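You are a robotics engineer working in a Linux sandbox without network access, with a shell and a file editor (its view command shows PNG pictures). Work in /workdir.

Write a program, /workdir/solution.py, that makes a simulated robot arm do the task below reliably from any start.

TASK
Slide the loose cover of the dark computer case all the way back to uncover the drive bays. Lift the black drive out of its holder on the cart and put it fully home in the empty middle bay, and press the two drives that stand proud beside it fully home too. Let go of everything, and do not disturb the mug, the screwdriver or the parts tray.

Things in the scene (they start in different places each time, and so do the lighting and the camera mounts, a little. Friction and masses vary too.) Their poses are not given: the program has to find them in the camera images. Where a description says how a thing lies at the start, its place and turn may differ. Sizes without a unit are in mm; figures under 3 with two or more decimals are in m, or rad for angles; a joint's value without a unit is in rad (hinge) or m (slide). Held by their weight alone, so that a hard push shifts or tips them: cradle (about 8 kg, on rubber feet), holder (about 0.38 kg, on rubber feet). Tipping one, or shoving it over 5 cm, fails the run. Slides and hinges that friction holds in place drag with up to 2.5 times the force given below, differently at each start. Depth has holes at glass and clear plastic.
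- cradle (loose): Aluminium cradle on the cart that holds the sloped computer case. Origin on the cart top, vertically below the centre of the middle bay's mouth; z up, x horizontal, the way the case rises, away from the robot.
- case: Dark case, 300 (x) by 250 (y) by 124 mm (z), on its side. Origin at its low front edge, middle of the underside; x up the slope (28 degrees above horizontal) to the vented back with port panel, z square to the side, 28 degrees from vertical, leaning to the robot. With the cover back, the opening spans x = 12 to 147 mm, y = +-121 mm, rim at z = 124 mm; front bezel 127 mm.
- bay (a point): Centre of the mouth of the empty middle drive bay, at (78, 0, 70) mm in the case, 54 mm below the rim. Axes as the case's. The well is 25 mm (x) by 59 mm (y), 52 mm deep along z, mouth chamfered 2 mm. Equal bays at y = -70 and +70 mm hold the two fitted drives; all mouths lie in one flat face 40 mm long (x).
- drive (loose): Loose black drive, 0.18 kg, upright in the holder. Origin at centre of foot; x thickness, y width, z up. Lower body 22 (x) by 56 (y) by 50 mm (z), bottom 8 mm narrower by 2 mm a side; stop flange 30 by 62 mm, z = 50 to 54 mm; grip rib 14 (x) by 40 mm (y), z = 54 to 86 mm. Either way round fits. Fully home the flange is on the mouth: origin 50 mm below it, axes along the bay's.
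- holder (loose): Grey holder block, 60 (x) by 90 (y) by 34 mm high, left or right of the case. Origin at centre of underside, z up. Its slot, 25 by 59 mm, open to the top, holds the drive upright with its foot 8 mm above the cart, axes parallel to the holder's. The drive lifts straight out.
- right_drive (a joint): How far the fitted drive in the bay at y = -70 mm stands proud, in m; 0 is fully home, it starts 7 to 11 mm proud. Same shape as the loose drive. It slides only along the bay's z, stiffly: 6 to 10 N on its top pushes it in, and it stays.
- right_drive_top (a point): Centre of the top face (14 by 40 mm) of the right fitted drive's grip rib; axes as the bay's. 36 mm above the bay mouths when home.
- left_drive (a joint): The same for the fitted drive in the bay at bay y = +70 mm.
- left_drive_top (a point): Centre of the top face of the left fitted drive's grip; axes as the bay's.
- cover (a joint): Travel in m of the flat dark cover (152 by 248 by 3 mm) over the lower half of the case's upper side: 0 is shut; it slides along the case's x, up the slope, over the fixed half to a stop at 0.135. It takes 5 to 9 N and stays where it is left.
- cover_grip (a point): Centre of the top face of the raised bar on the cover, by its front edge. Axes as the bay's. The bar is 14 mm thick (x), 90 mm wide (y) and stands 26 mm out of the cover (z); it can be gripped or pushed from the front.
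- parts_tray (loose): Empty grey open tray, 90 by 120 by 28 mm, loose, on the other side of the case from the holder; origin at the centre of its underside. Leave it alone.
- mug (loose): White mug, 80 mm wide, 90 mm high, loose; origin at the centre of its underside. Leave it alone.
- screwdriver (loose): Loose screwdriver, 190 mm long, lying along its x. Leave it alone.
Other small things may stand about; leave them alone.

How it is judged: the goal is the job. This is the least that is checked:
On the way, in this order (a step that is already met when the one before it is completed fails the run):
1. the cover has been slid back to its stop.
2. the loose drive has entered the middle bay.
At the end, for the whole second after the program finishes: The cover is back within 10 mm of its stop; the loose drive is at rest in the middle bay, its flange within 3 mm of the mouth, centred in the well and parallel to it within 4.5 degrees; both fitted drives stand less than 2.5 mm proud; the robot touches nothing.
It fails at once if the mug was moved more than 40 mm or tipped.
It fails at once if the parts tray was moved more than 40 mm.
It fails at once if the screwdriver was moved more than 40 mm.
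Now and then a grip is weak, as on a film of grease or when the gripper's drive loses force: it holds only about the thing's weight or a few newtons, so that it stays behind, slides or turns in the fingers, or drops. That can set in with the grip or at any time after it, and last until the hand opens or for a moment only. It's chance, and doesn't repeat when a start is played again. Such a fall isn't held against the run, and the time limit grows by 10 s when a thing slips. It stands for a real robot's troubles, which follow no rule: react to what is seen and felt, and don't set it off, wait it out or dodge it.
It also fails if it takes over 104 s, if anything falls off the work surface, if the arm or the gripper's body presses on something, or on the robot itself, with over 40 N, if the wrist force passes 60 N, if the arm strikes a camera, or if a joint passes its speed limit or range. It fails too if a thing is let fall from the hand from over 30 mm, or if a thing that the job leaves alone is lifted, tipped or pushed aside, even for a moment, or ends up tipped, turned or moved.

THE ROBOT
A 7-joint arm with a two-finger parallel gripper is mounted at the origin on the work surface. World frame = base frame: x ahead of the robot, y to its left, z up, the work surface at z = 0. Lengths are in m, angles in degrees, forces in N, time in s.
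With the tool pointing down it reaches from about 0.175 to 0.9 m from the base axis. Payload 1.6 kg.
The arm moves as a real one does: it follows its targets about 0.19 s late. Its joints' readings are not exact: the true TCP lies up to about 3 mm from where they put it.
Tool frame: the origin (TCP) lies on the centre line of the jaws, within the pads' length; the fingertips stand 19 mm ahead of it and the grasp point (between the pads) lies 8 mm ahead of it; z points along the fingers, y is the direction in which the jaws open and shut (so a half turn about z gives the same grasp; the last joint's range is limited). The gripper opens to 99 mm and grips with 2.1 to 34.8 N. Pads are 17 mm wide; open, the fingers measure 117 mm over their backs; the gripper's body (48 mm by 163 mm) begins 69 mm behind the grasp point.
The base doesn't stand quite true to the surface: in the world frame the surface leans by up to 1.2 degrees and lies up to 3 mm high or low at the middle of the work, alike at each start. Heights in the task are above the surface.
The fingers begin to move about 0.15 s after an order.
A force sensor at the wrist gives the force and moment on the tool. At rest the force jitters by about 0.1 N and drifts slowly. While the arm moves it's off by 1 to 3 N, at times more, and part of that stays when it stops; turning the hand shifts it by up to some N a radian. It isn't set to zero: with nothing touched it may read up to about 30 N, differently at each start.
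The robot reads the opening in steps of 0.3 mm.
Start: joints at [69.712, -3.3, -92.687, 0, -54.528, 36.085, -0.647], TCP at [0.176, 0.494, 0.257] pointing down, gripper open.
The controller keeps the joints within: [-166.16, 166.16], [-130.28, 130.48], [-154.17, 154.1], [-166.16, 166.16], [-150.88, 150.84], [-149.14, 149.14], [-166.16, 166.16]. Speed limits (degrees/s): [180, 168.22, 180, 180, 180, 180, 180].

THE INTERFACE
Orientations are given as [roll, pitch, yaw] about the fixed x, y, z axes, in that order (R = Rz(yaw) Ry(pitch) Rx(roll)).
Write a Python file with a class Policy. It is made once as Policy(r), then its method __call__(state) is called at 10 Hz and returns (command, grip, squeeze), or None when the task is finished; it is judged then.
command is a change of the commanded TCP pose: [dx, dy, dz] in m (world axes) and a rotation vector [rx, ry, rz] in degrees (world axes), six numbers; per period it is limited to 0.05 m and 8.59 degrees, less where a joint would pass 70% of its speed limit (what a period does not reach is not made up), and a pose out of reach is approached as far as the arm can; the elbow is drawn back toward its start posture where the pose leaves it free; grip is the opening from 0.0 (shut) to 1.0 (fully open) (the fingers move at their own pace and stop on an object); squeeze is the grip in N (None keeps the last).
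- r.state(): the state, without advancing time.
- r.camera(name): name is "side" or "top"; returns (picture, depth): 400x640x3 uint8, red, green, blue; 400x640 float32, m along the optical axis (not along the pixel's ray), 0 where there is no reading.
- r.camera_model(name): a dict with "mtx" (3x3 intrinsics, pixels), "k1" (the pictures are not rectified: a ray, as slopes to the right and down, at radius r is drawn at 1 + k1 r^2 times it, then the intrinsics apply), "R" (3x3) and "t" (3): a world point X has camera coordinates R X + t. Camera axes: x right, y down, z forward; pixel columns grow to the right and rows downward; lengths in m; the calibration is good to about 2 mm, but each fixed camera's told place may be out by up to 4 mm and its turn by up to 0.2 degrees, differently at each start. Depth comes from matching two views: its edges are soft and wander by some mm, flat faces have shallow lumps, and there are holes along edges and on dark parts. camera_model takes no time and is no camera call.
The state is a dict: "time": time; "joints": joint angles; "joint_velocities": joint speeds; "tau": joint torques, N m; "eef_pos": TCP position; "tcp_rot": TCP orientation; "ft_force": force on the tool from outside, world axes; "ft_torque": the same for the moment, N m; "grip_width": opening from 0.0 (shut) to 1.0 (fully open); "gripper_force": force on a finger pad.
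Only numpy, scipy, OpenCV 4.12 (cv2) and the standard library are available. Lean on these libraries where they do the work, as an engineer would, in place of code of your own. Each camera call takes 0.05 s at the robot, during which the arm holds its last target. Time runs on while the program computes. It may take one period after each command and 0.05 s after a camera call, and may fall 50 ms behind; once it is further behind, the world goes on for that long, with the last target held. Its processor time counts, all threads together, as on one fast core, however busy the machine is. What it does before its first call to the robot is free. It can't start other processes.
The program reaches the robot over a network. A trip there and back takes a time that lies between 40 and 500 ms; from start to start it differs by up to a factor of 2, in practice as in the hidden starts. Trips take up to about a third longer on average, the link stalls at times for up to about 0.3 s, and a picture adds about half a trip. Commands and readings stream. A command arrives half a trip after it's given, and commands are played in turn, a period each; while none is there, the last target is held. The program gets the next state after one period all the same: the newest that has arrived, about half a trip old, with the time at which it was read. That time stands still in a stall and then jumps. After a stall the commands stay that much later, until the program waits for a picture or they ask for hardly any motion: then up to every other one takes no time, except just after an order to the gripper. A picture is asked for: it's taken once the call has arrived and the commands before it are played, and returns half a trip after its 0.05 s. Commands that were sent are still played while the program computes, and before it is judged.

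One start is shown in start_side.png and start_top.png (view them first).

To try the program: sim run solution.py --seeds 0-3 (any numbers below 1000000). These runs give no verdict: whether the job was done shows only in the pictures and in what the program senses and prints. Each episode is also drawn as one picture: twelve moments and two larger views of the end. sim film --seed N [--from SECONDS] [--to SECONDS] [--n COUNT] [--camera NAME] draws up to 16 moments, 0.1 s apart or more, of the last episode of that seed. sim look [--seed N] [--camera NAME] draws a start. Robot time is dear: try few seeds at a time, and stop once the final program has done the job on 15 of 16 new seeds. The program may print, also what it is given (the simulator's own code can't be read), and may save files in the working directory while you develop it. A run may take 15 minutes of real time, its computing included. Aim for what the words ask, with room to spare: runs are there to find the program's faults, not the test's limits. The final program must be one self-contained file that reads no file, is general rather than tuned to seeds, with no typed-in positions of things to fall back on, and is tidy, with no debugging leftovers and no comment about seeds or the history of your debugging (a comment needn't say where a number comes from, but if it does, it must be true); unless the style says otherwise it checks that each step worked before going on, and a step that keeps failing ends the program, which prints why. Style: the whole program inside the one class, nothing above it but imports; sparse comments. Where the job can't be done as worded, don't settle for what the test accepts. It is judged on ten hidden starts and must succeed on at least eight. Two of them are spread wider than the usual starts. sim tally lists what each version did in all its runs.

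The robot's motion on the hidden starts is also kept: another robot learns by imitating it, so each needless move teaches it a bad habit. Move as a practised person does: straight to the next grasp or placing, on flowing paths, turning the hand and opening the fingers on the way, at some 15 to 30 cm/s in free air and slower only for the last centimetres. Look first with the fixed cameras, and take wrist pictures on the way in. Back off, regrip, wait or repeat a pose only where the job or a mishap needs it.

View /workdir/start_side.png

View /workdir/start_top.png

```bash
cd /workdir; ls -la; sim --help; sim run --help; nproc; python3 -c "import scipy,cv2,numpy;print(scipy.__version__,cv2.__version__,numpy.__version__)"; python3 -c "import matplotlib"
```

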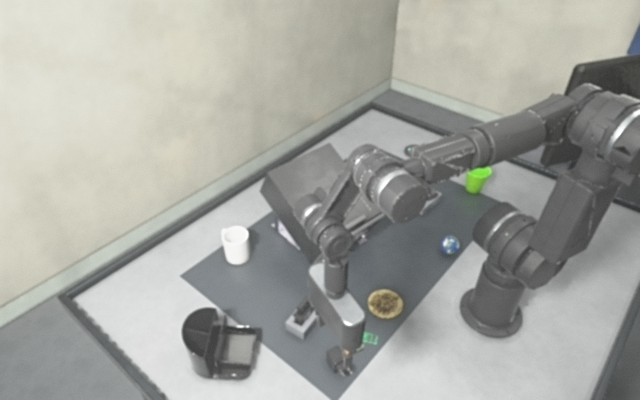

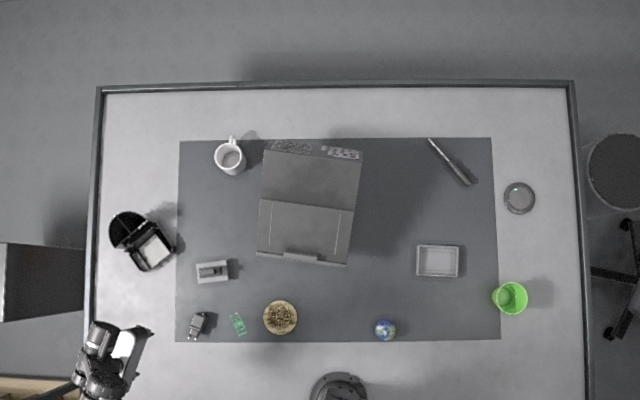

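```text
total 604
drwxr-xr-x  3 agent agent   4096 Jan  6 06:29 .
drwxr-xr-x 23 root  root    4096 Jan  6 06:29 ..
drwxr-xr-x  2 agent agent   4096 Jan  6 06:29 pics
-rw-r--r--  1 agent agent 300456 Jan  1  1970 start_side.png
-rw-r--r--  1 agent agent 301860 Jan  1  1970 start_top.png
usage: sim [-h] {run,look,film,tally} ...

positional arguments:
  {run,look,film,tally}

options:
  -h, --help            show this help message and exit
usage: sim run [-h] [--seeds SEEDS] [--film] program

positional arguments:
  program

options:
  -h, --help     show this help message and exit
  --seeds SEEDS
  --film
4
1.16.1 4.12.0 2.3.5
Traceback (most recent call last):
  File "<string>", line 1, in <module>
    import matplotlib
ModuleNotFoundError: No module named 'matplotlib'
```

```bash
cd /workdir; sim look --help; sim film --help; sim tally; mkdir -p d; cat > probe.py <<'E'
import numpy as np, pickle, time, os
class Policy:
    def __init__(s,r):
        s.r=r
    def __call__(s,st):
        r=s.r
        out={'st':st}
        for n in ('top','side'):
            out[n]=[r.camera(n) for i in range(2)]
            out[n+'_m']=r.camera_model(n)
            print(n,r.state()['time'],out[n+'_m'])
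        print(st)
        k=len([f for f in os.listdir('/workdir/d') if f.startswith('p')])
        pickle.dump(out,open('/workdir/d/p%d.pkl'%k,'wb'))
        print('saved',k)
        return None
E
time sim run probe.py --seeds 0-1; ls d pics
```

```text
usage: sim look [-h] [--seed SEED] [--camera CAMERA]

options:
  -h, --help       show this help message and exit
  --seed SEED
  --camera CAMERA
usage: sim film [-h] [--seed SEED] [--from START] [--to STOP] [--n N]
                [--camera CAMERA]

options:
  -h, --help       show this help message and exit
  --seed SEED
  --from START
  --to STOP
  --n N
  --camera CAMERA
no runs yet
seed 0: ran (2.43 s)
  peaks (forces smoothed over 0.04 s; joint_speed as a share of its limit): {'wrist_N': 0.02, 'joint_speed': 0.0}
  printed:
    top 0.5083 {'mtx': array([[483.85544005,   0.        , 319.32803993],
           [  0.        , 483.85544005, 206.21237811],
           [  0.        ,   0.        ,   1.        ]]), 'k1': -0.10600280313262292, 'R': array([[-0.00586243, -0.99994215, -0.0090184 ],
           [-0.98929499,  0.00711457, -0.14575598],
           [ 0.14581171,  0.00806738, -0.98927947]]), 't': array([0.02699066, 0.57735608, 1.38210968])}
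    side 1.0667 {'mtx': array([[460.32249459,   0.        , 327.16931842],
           [  0.        , 460.32249459, 199.25298111],
           [  0.        ,   0.        ,   1.        ]]), 'k1': 0.021821751498201807, 'R': array([[-0.76013596, -0.64975897, -0.00256974],
           [-0.41301154,  0.48621693, -0.77007439],
           [ 0.50161219, -0.5842999 , -0.63794892]]), 't': array([0.44658851, 0.31341159, 1.27636164])}
    {'time': 0.0, 'joints': array([ 6.97113824e+01, -3.29979384e+00, -9.27322635e+01,  3.38088213e-03,
           -5.45422358e+01,  3.60842955e+01, -6.47176944e-01]), 'joint_velocities': array([-0.05595473, -0.02185393, -0.058171  ,  0.00247801,  0.03859844,
            0.09699759,  0.01292454]), 'tau': array([ 2.04631258e-01, -2.09617949e+01,  2.10348819e+01, -5.32094663e-01,
            1.43081802e+00,  3.17223217e-02,  5.64230391e-03]), 'eef_pos': array([0.1763032 , 0.49409706, 0.25703543]), 'tcp_rot': array([ 1.79995953e+02, -5.89590353e-02, -1.09641403e+02]), 'ft_force': array([ 3.08393071,  5.84420554, -9.78374235]), 'ft_torque': array([ 0.25344563, -0.03074723,  0.05913815]), 'gripper_force': 0.0, 'grip_width': 1.0007869249394672}
    saved 0
seed 1: ran (2.35 s)
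  peaks (forces smoothed over 0.04 s; joint_speed as a share of its limit): {'wrist_N': 0.02, 'joint_speed': 0.0}
  printed:
    top 0.4417 {'mtx': array([[483.85544005,   0.        , 319.32803993],
           [  0.        , 483.85544005, 206.21237811],
           [  0.        ,   0.        ,   1.        ]]), 'k1': -0.10600280313262292, 'R': array([[-0.01997226, -0.99970791, -0.01360905],
           [-0.98801116,  0.0218191 , -0.15283284],
           [ 0.15308514,  0.01039347, -0.98815835]]), 't': array([0.04845101, 0.57511267, 1.40231267])}
    side 0.975 {'mtx': array([[460.32249459,   0.        , 327.16931842],
           [  0.        , 460.32249459, 199.25298111],
           [  0.        ,   0.        ,   1.        ]]), 'k1': 0.021821751498201807, 'R': array([[-0.77783901, -0.62758514, -0.03321699],
           [-0.38422037,  0.51670469, -0.76510847],
           [ 0.49733408, -0.58236857, -0.64304406]]), 't': array([0.46534709, 0.28943078, 1.29722069])}
    {'time': 0.0, 'joints': array([ 6.97115531e+01, -3.29963740e+00, -9.27325015e+01,  3.21097202e-03,
           -5.45421876e+01,  3.60847471e+01, -6.47514339e-01]), 'joint_velocities': array([-0.04813041, -0.00198294,  0.04391257,  0.04876635,  0.0453149 ,
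            0.05638321,  0.02825383]), 'tau': array([ 2.05450980e-01, -2.09556953e+01,  2.10378141e+01, -5.24833875e-01,
            1.43625138e+00,  3.40649620e-02,  5.54680194e-03]), 'eef_pos': array([0.17630159, 0.49409388, 0.25703182]), 'tcp_rot': array([ 1.79996114e+02, -5.97586507e-02, -1.09640897e+02]), 'ft_force': array([ 0.84733796, -5.63070746, -2.52446906]), 'ft_torque': array([ 0.00975851, -0.03952852,  0.07044725]), 'gripper_force': 0.0, 'grip_width': 1.0007869249394672}
    saved 1
2 run
d:
p0.pkl
p1.pkl

pics:

real	0m10.753s
user	0m0.069s
sys	0m0.004s
```

```bash
cd /workdir; sed -i '/print(n,/d;/print(st)/d' probe.py; sim run probe.py --seeds 2-11 | grep -c saved; cat > v.py <<'E'
import numpy as np,pickle,cv2
def load(k): return pickle.load(open(f'd/p{k}.pkl','rb'))
def cloud(dep,m):
    h,w=dep.shape
    u,v=np.meshgrid(np.arange(w),np.arange(h))
    K=m['mtx'];xd=(u-K[0,2])/K[0,0];yd=(v-K[1,2])/K[1,1]
    x,y=xd.copy(),yd.copy()
    for i in range(10):
        f=1+m['k1']*(x*x+y*y);x,y=xd/f,yd/f
    P=np.dstack([x*dep,y*dep,dep])
    return (P-m['t'])@m['R']
E
python3 -c "
from v import *
ims=[load(k)['top'][0][0][60:400,80:600,::-1] for k in range(12)]
cv2.imwrite('a.png',np.vstack([np.hstack(ims[i*3:i*3+3]) for i in range(4)]))
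ims=[load(k)['side'][0][0][60:400,80:600,::-1] for k in range(12)]
cv2.imwrite('b.png',np.vstack([np.hstack(ims[i*3:i*3+3]) for i in range(4)]))
d=load(0);im,dep=d['top'][0];P=cloud(dep,d['top_m'])
z=cv2.applyColorMap(np.clip((P[...,2]+.02)/.3*255,0,255).astype('u1'),cv2.COLORMAP_TURBO);z[dep==0]=0
f=lambda a:cv2.resize(a[120:320,170:480],None,fx=4,fy=4,interpolation=cv2.INTER_NEAREST)
cv2.imwrite('c.png',np.vstack([f(im[...,::-1]),f(z)]))
"
```

View /workdir/a.png

View /workdir/b.png

View /workdir/c.png

```text
10
```

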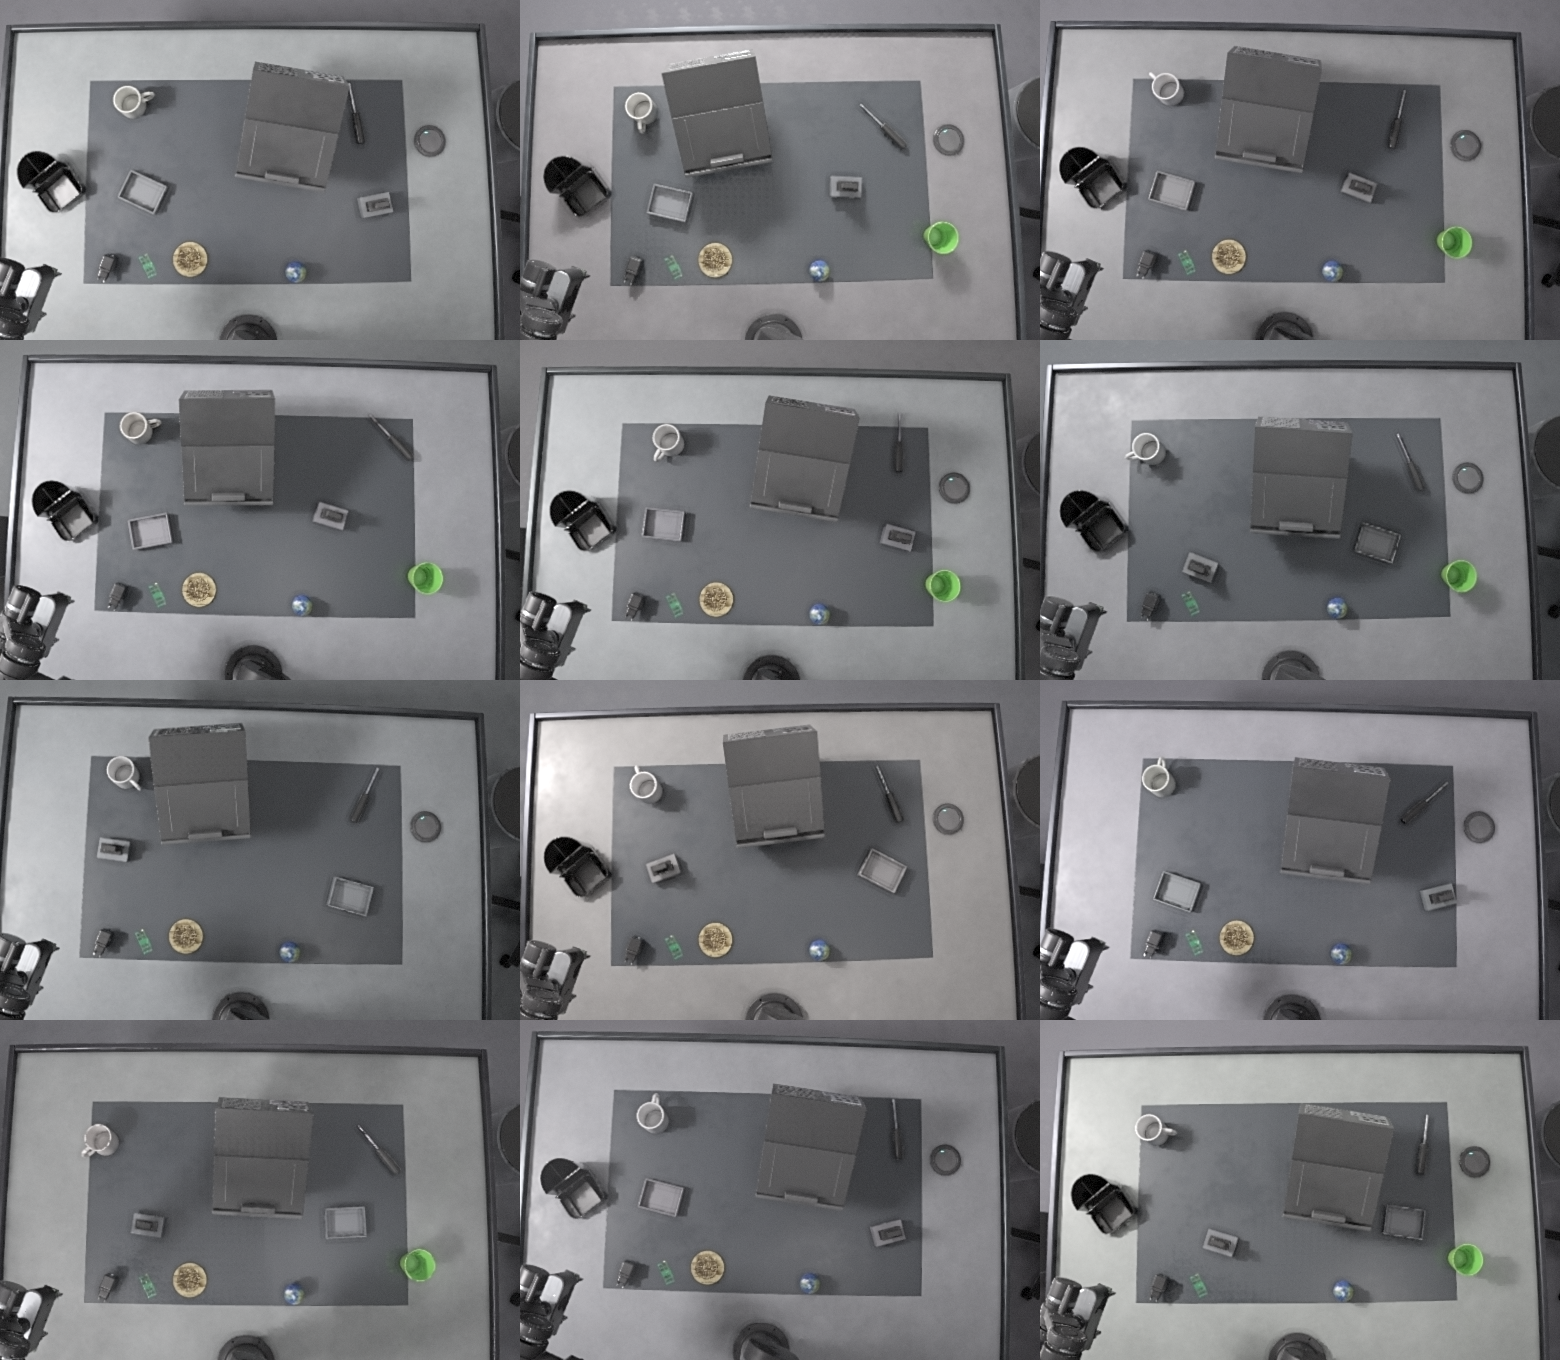

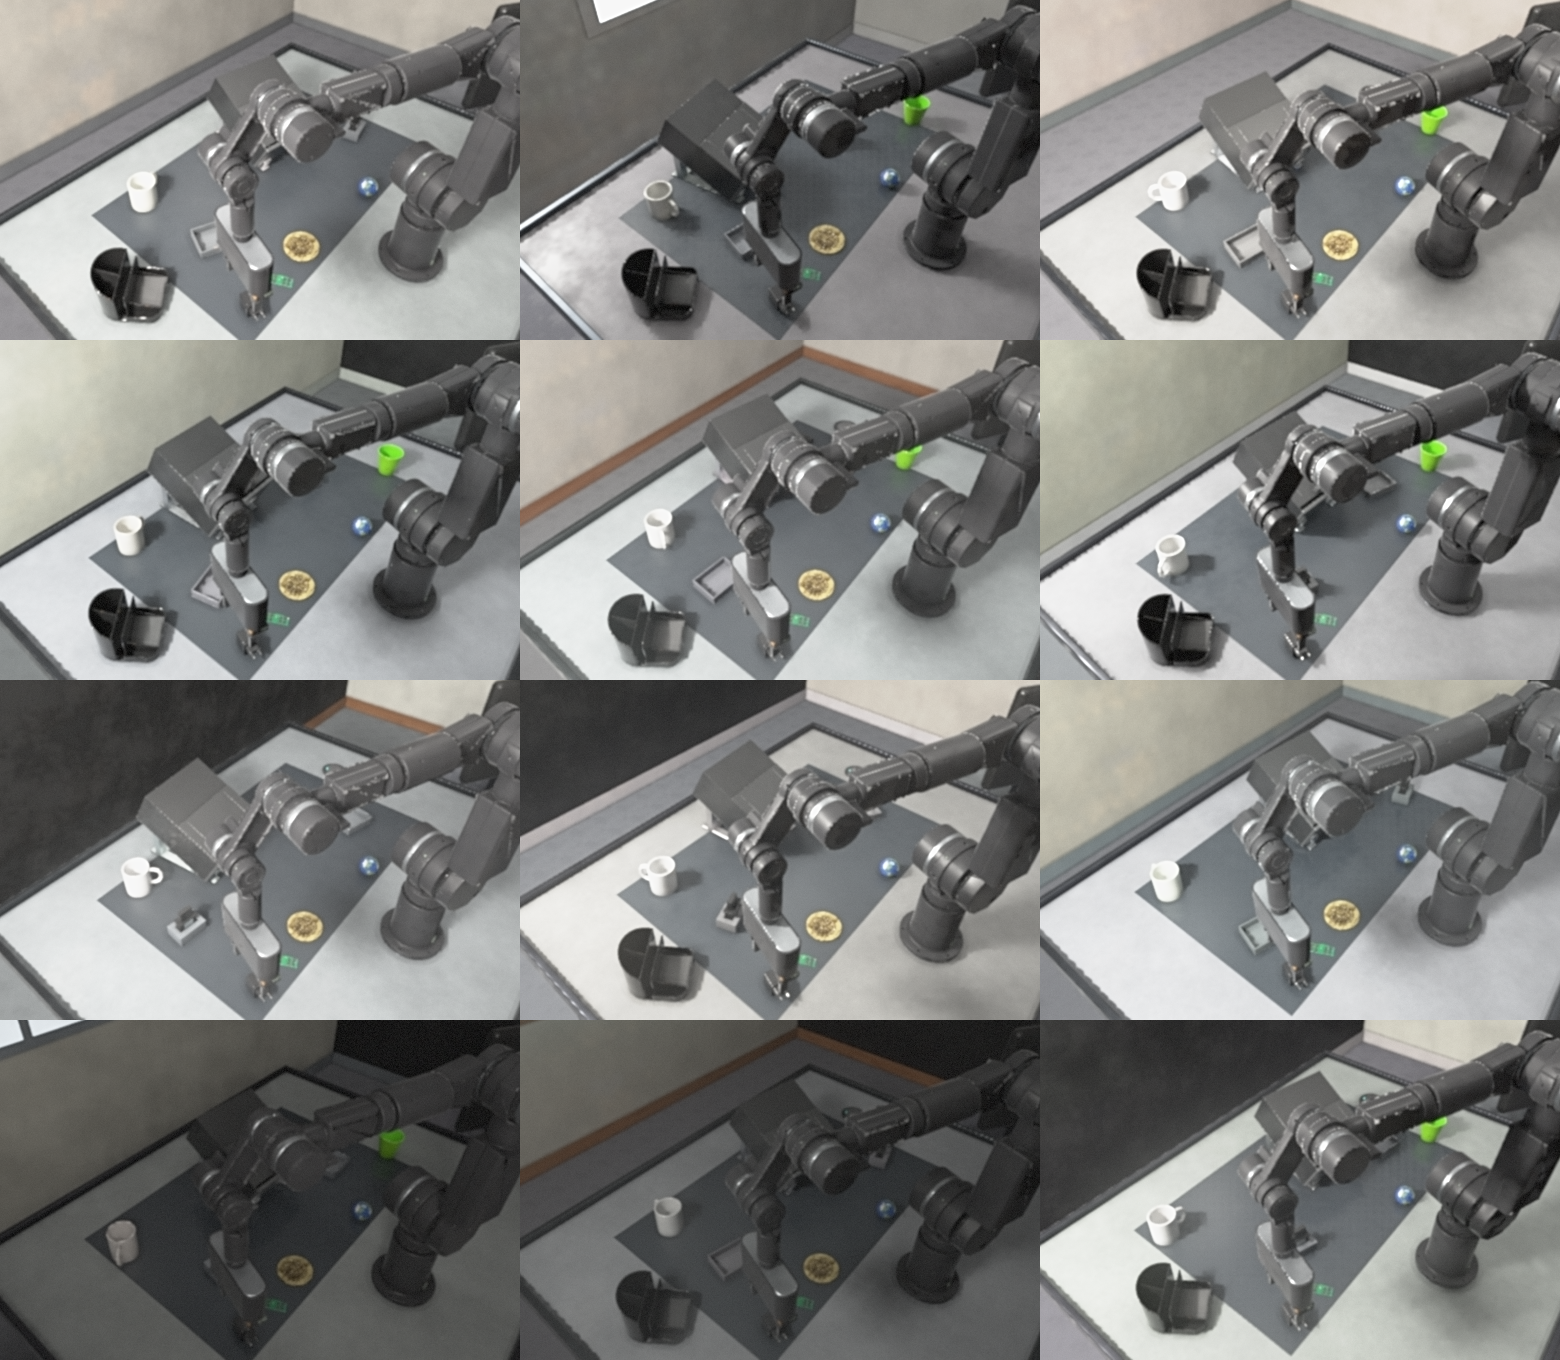

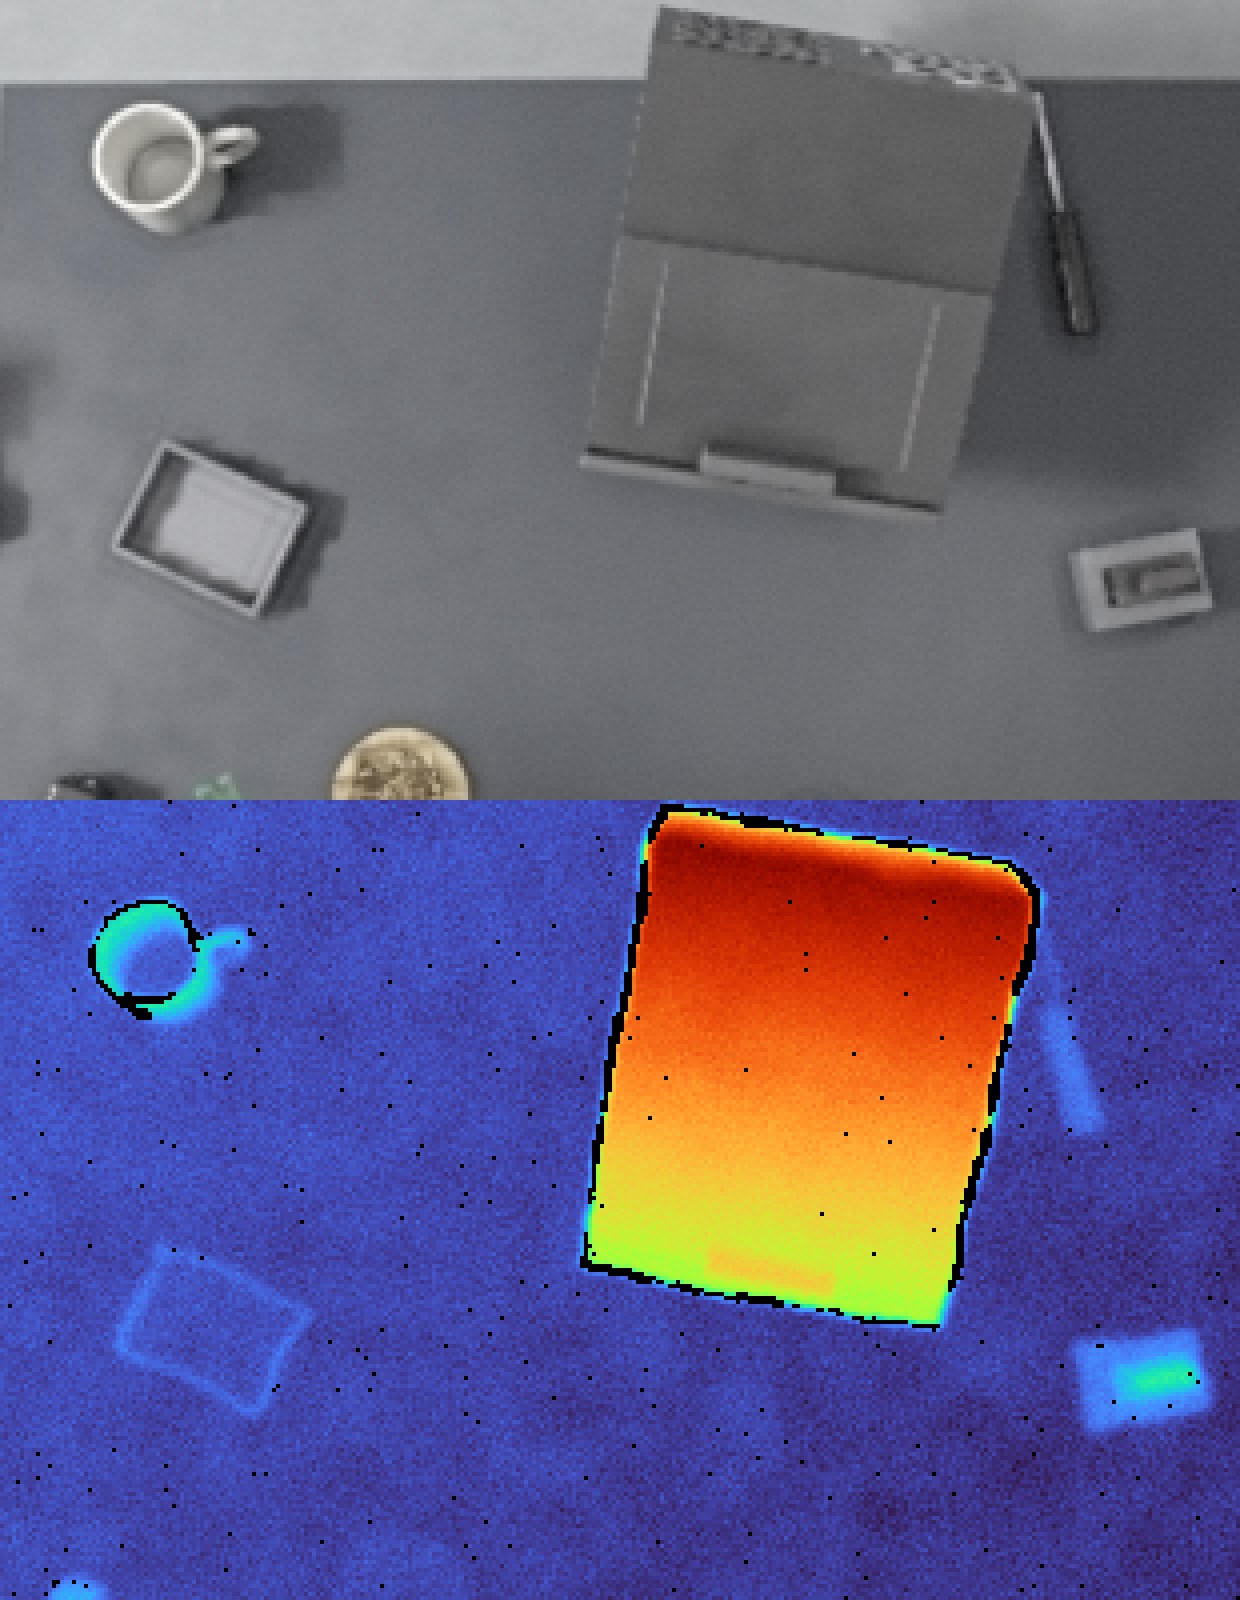

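```bash
cd /workdir; cat > an1.py <<'E'
from v import *
np.set_printoptions(precision=4,suppress=True,linewidth=160)
def plane(P,m,th):
    for t in th:
        Q=P[m0] if 0 else P[m]
        A=np.c_[Q[:,:2],np.ones(len(Q))];c=np.linalg.lstsq(A,Q[:,2],rcond=None)[0]
        res=P[...,2]-P[...,:2]@c[:2]-c[2]; m=m&(abs(res)<t)
    return c,res,m
T=[];O=[]
for k in range(12):
    d=load(k);s=''
    for n in('top','side'):
        im,dep=d[n][0];P=cloud(dep,d[n+'_m'])
        m=(dep>0)&(P[...,0]>.15)&(P[...,0]<.8)&(abs(P[...,1])<.5)&(abs(P[...,2])<.025)
        c,res,m=plane(P,m,[.012,.008,.006,.006])
        s+=f' {n} tilt {np.degrees(c[:2])} z {c@[.5,0,1]:.4f} sd {res[m].std():.4f} d12 {np.std((dep-d[n][1][1])[m&(d[n][1][1]>0)]):.4f}'
        if n=='top':
            T.append(cv2.applyColorMap(np.clip(res/.016*255+128,0,255).astype('u1'),cv2.COLORMAP_TURBO)[60:400,80:600])
            mm=(dep>0)&(P[...,0]>.3)&(abs(P[...,1])<.3)&(P[...,2]>.17)&(P[...,2]<.27)
            mm=cv2.erode(mm.astype('u1'),np.ones((9,9)))>0
            c2,r2,m2=plane(P,mm,[.008,.005,.005]); s+=f' case slope {np.degrees(np.arctan(np.hypot(*c2[:2]))):.2f} yaw {np.degrees(np.arctan2(c2[1],c2[0])):.2f}'
    print(k,s)
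cv2.imwrite('a.png',np.vstack([np.hstack(T[i*3:i*3+3]) for i in range(2)]))
E
python3 an1.py; python3 -c "
import cv2
a=cv2.imread('start_side.png');b=cv2.imread('start_top.png')
cv2.imwrite('b.png',np.hstack([cv2.resize(a[240:400,270:410],None,fx=5,fy=5,interpolation=cv2.INTER_CUBIC),cv2.resize(b[240:400,50:260],None,fx=5,fy=5,interpolation=cv2.INTER_CUBIC)])) if (np:=__import__('numpy')) else 0"
```

View /workdir/a.png

View /workdir/b.png

```text
0  top tilt [0.6743 0.6575] z 0.0001 sd 0.0029 d12 0.0043 case slope 27.01 yaw -8.19 side tilt [0.3251 0.8283] z -0.0081 sd 0.0026 d12 0.0045
1  top tilt [0.5889 0.8382] z -0.0042 sd 0.0029 d12 0.0044 case slope 26.68 yaw 11.10 side tilt [0.5041 0.6851] z -0.0069 sd 0.0027 d12 0.0046
2  top tilt [0.7921 0.5539] z -0.0007 sd 0.0029 d12 0.0045 case slope 26.91 yaw -7.23 side tilt [0.8325 0.7168] z -0.0069 sd 0.0027 d12 0.0047
3  top tilt [0.6471 0.514 ] z -0.0016 sd 0.0029 d12 0.0044 case slope 26.75 yaw 2.68 side tilt [0.5588 0.4993] z 0.0009 sd 0.0027 d12 0.0046
4  top tilt [0.5915 0.6166] z -0.0030 sd 0.0029 d12 0.0044 case slope 26.44 yaw -6.82 side tilt [0.4062 0.7962] z -0.0080 sd 0.0027 d12 0.0046
5  top tilt [0.6006 0.6145] z -0.0013 sd 0.0029 d12 0.0044 case slope 27.02 yaw -3.72 side tilt [0.6898 0.7313] z -0.0030 sd 0.0026 d12 0.0046
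6  top tilt [0.631  0.6235] z -0.0002 sd 0.0029 d12 0.0044 case slope 26.80 yaw 6.14 side tilt [0.603  0.5064] z -0.0011 sd 0.0027 d12 0.0047
7  top tilt [0.6665 0.582 ] z 0.0020 sd 0.0029 d12 0.0044 case slope 26.88 yaw 6.64 side tilt [0.4415 0.8654] z -0.0130 sd 0.0027 d12 0.0047
8  top tilt [0.7891 0.54  ] z 0.0004 sd 0.0029 d12 0.0043 case slope 27.15 yaw -4.73 side tilt [0.6163 0.597 ] z 0.0012 sd 0.0026 d12 0.0046
9  top tilt [0.723  0.4272] z -0.0032 sd 0.0029 d12 0.0044 case slope 27.20 yaw -2.92 side tilt [0.7423 0.6531] z 0.0001 sd 0.0026 d12 0.0046
10  top tilt [0.6002 0.717 ] z -0.0027 sd 0.0029 d12 0.0045 case slope 26.92 yaw -6.08 side tilt [0.5013 0.767 ] z -0.0038 sd 0.0027 d12 0.0045
11  top tilt [0.5017 0.5553] z -0.0050 sd 0.0029 d12 0.0045 case slope 26.23 yaw -8.71 side tilt [0.5829 0.764 ] z -0.0037 sd 0.0027 d12 0.0046
```

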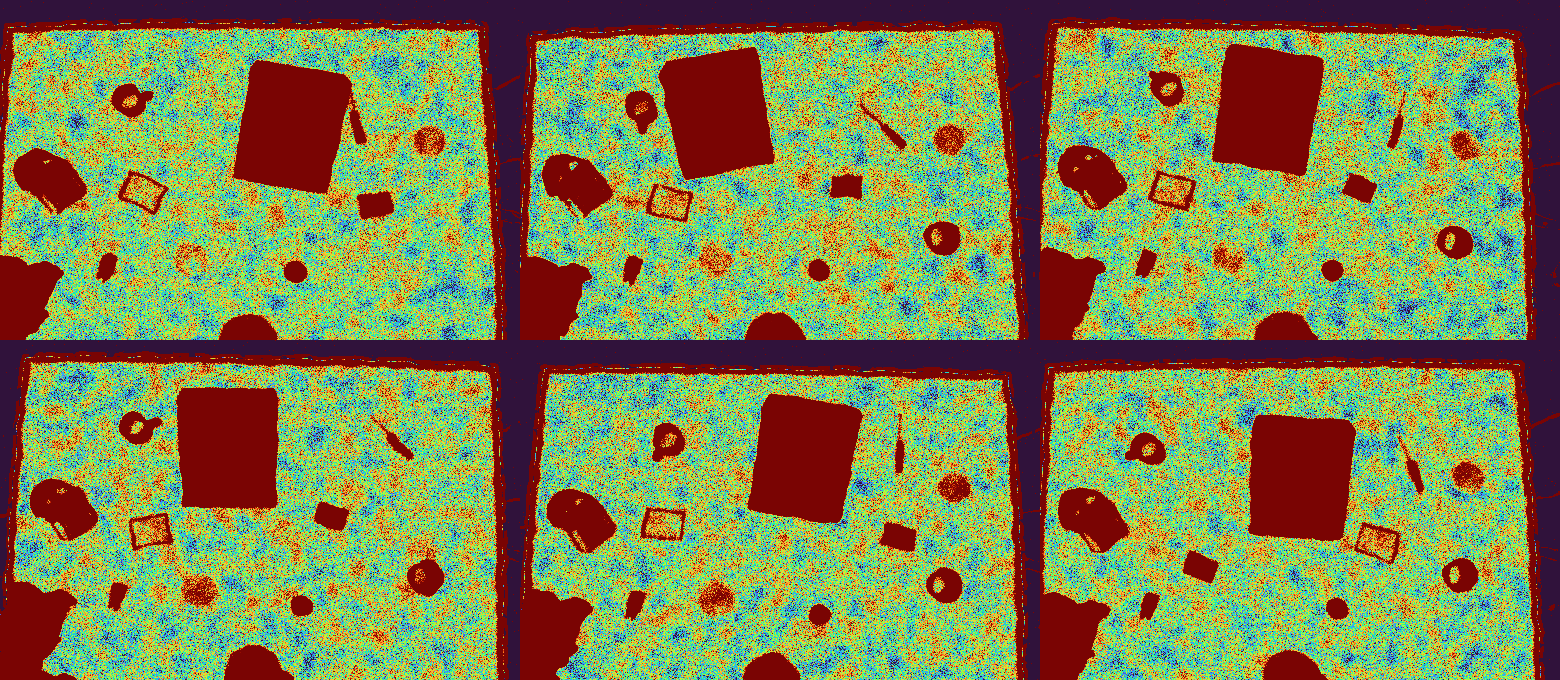

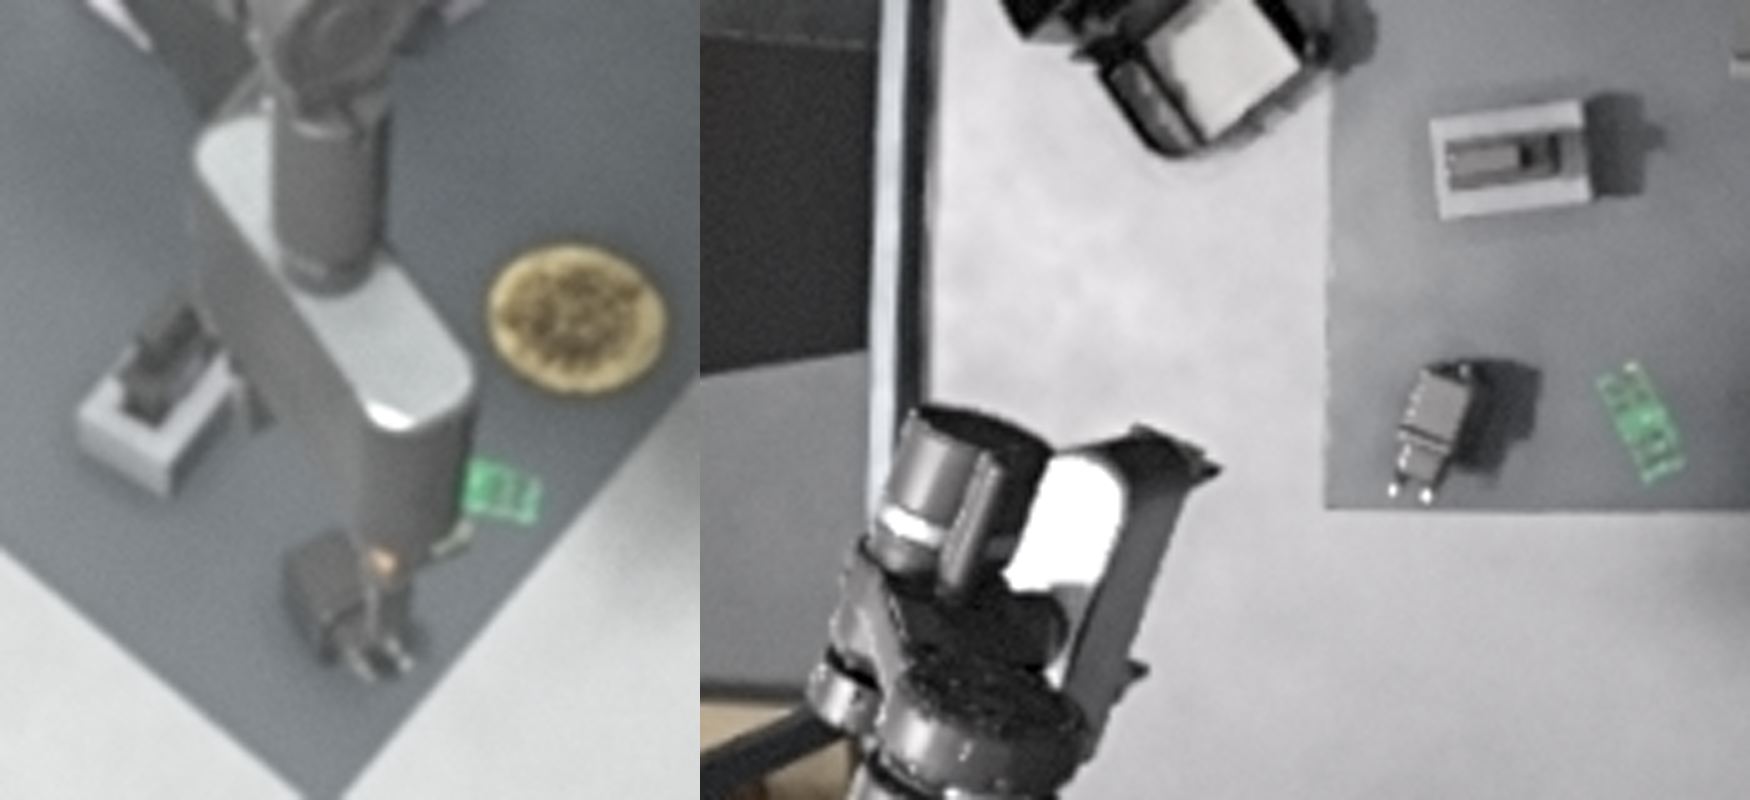

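```bash
cd /workdir; cat >> v.py <<'E'
from scipy.spatial.transform import Rotation as Rot
np.set_printoptions(precision=4,suppress=True,linewidth=160)
def proj(X,m):
    C=X@m['R'].T+m['t'];xy=C[...,:2]/C[...,2:]
    xy=xy*(1+m['k1']*(xy**2).sum(-1,keepdims=True))
    return xy*np.diag(m['mtx'])[:2]+m['mtx'][:2,2]
def table(P,dep):
    m=(dep>0)&(P[...,0]>.15)&(P[...,0]<.8)&(abs(P[...,1])<.5)&(abs(P[...,2])<.025)
    Q=P[m][::3]
    for t in (.012,.008,.006,.006):
        c=np.linalg.lstsq(np.c_[Q[:,:2],np.ones(len(Q))],Q[:,2],rcond=None)[0]
        Q=Q[abs(Q[:,2]-Q[:,:2]@c[:2]-c[2])<t]
    n=np.r_[-c[:2],1];n/=np.linalg.norm(n)
    R=Rot.align_vectors([n],[[0,0,1]])[0].as_matrix()
    return R,np.array([0,0,c[2]])
E
cat > an2.py <<'E'
from v import *
ims=[];hs=[]
for k in range(12):
    d=load(k);m=dict(d['top_m']);im,dep=d['top'][0];P=cloud(dep,m)
    Rt,o=table(P,dep);P=(P-o)@Rt
    m['t']=m['t']+m['R']@o;m['R']=m['R']@Rt
    mm=(dep>0)&(P[...,0]>.25)&(P[...,0]<.95)&(abs(P[...,1])<.45)&(P[...,2]>.125)&(P[...,2]<.33)
    n,lab,st,_=cv2.connectedComponentsWithStats(mm.astype('u1'));mm=lab==1+st[1:,4].argmax()
    Q=P[mm]
    (cx,cy),(w,h),a=cv2.minAreaRect(Q[:,:2].astype('f4'));yaw=(a+45)%90-45
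    R=Rot.from_euler('ZY',[yaw,-28],degrees=True).as_matrix()
    L=Q@R; z=np.median(L[:,2]);L=L[abs(L[:,2]-z)<.008]
    x0,x1=np.percentile(L[:,0],[1,99]);y0,y1=np.percentile(L[:,1],[1,99])
    org=R@np.array([(x0+x1)/2-.15,(y0+y1)/2,z-.1255])
    L=(Q-org)@R
    f=lambda a,b:np.median(L[(L[:,0]>a)&(L[:,0]<b)&(abs(L[:,1])<.11),2])
    print(k,yaw,org,x1-x0,y1-y0,f(.04,.14),f(.17,.28))
    gx,gy=np.meshgrid(np.arange(.32,-.03,-.001),np.arange(.15,-.15,-.001),indexing='ij')
    uv=proj(np.dstack([gx,gy,gx*0+.127])@R.T+org,m).astype('f4')
    ims.append(cv2.convertScaleAbs(cv2.remap(im,uv[...,0],uv[...,1],cv2.INTER_CUBIC),alpha=2,beta=-80))
    hm=(dep>0)&(P[...,2]>.065)&(P[...,2]<.11)&(P[...,0]>.25)&(P[...,0]<.52)&(abs(P[...,1])<.48)&(cv2.dilate(mm.astype('u1'),np.ones((13,13)))==0)
    n,lab,st,_=cv2.connectedComponentsWithStats(hm.astype('u1'));c=P[lab==1+st[1:,4].argmax()].mean(0);print('   ',c)
    u,v=proj(c*[1,1,.6],m).astype(int)
    z=cv2.applyColorMap(np.clip((P[...,2]+.01)/.11*255,0,255).astype('u1'),cv2.COLORMAP_TURBO);z[dep==0]=0
    hs.append(np.vstack([cv2.resize(a[v-22:v+22,u-26:u+26],None,fx=5,fy=5,interpolation=cv2.INTER_CUBIC) for a in(cv2.convertScaleAbs(im,alpha=1.6,beta=-40),z)]))
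cv2.imwrite('a.png',np.vstack([np.hstack(ims[i*4:i*4+4]) for i in range(3)]))
cv2.imwrite('b.png',np.vstack([np.hstack(hs[i*6:i*6+6]) for i in range(2)]))
E
python3 an2.py
```

View /workdir/a.png

View /workdir/b.png

```text
0 -9.073974609375 [ 0.5207 -0.097   0.0228] 0.28935213211994865 0.23382982438053013 0.12781377706157354 0.12436890032239967
    [ 0.4036 -0.3756  0.0808]
1 10.094833374023438 [0.5619 0.1331 0.023 ] 0.28930407473825814 0.23412857240306859 0.12820115650815866 0.12432765259187856
    [ 0.4501 -0.2212  0.0795]
2 -7.609031677246094 [0.5729 0.074  0.0223] 0.2904626485872249 0.2335584463694695 0.12787445444592066 0.12435535788066351
    [ 0.4601 -0.2211  0.079 ]
3 1.0589545965194702 [0.5547 0.0814 0.0226] 0.28950649789752536 0.23676198024263767 0.12783720025254244 0.1243954950116987
    [ 0.4746 -0.2236  0.081 ]
4 -10.188270568847656 [ 0.5486 -0.0617  0.0222] 0.29124641785733585 0.2331707155568527 0.12810185523363826 0.12410036791864833
    [ 0.4354 -0.3763  0.0822]
5 -3.9430770874023438 [ 0.4795 -0.0192  0.0229] 0.28927346394469156 0.23454498285214145 0.1275815089919778 0.12461674272266404
    [0.3316 0.2626 0.0806]
6 5.992758750915527 [0.5812 0.1173 0.0226] 0.2918117428316771 0.23468878650696343 0.12734925231445393 0.12406370335183384
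    [0.4978 0.3939 0.0821]
7 4.398868560791016 [ 0.5835 -0.0215  0.0219] 0.2891461489759519 0.2343800560032489 0.1281100673876155 0.12436692003043096
    [0.4678 0.3216 0.0822]
8 -5.323822021484375 [ 0.4809 -0.0872  0.0221] 0.2872188812511761 0.23426372967492537 0.12770685779630467 0.1244307652110635
    [ 0.3802 -0.4258  0.081 ]
9 -2.5219573974609375 [ 0.4934 -0.0323  0.0227] 0.2892544992815247 0.2366390465065341 0.12796785690664972 0.12415956550232583
    [0.4045 0.293  0.0807]
10 -8.446372985839844 [ 0.5024 -0.0978  0.0224] 0.2885400205865623 0.23165165418788142 0.1270822419048157 0.12497393208546964
    [ 0.3609 -0.3733  0.0811]
11 -9.175369262695312 [ 0.4594 -0.0958  0.023 ] 0.28942783148065476 0.23379572380293528 0.12797317963922955 0.12428091486047166
    [0.3502 0.2249 0.0807]
```

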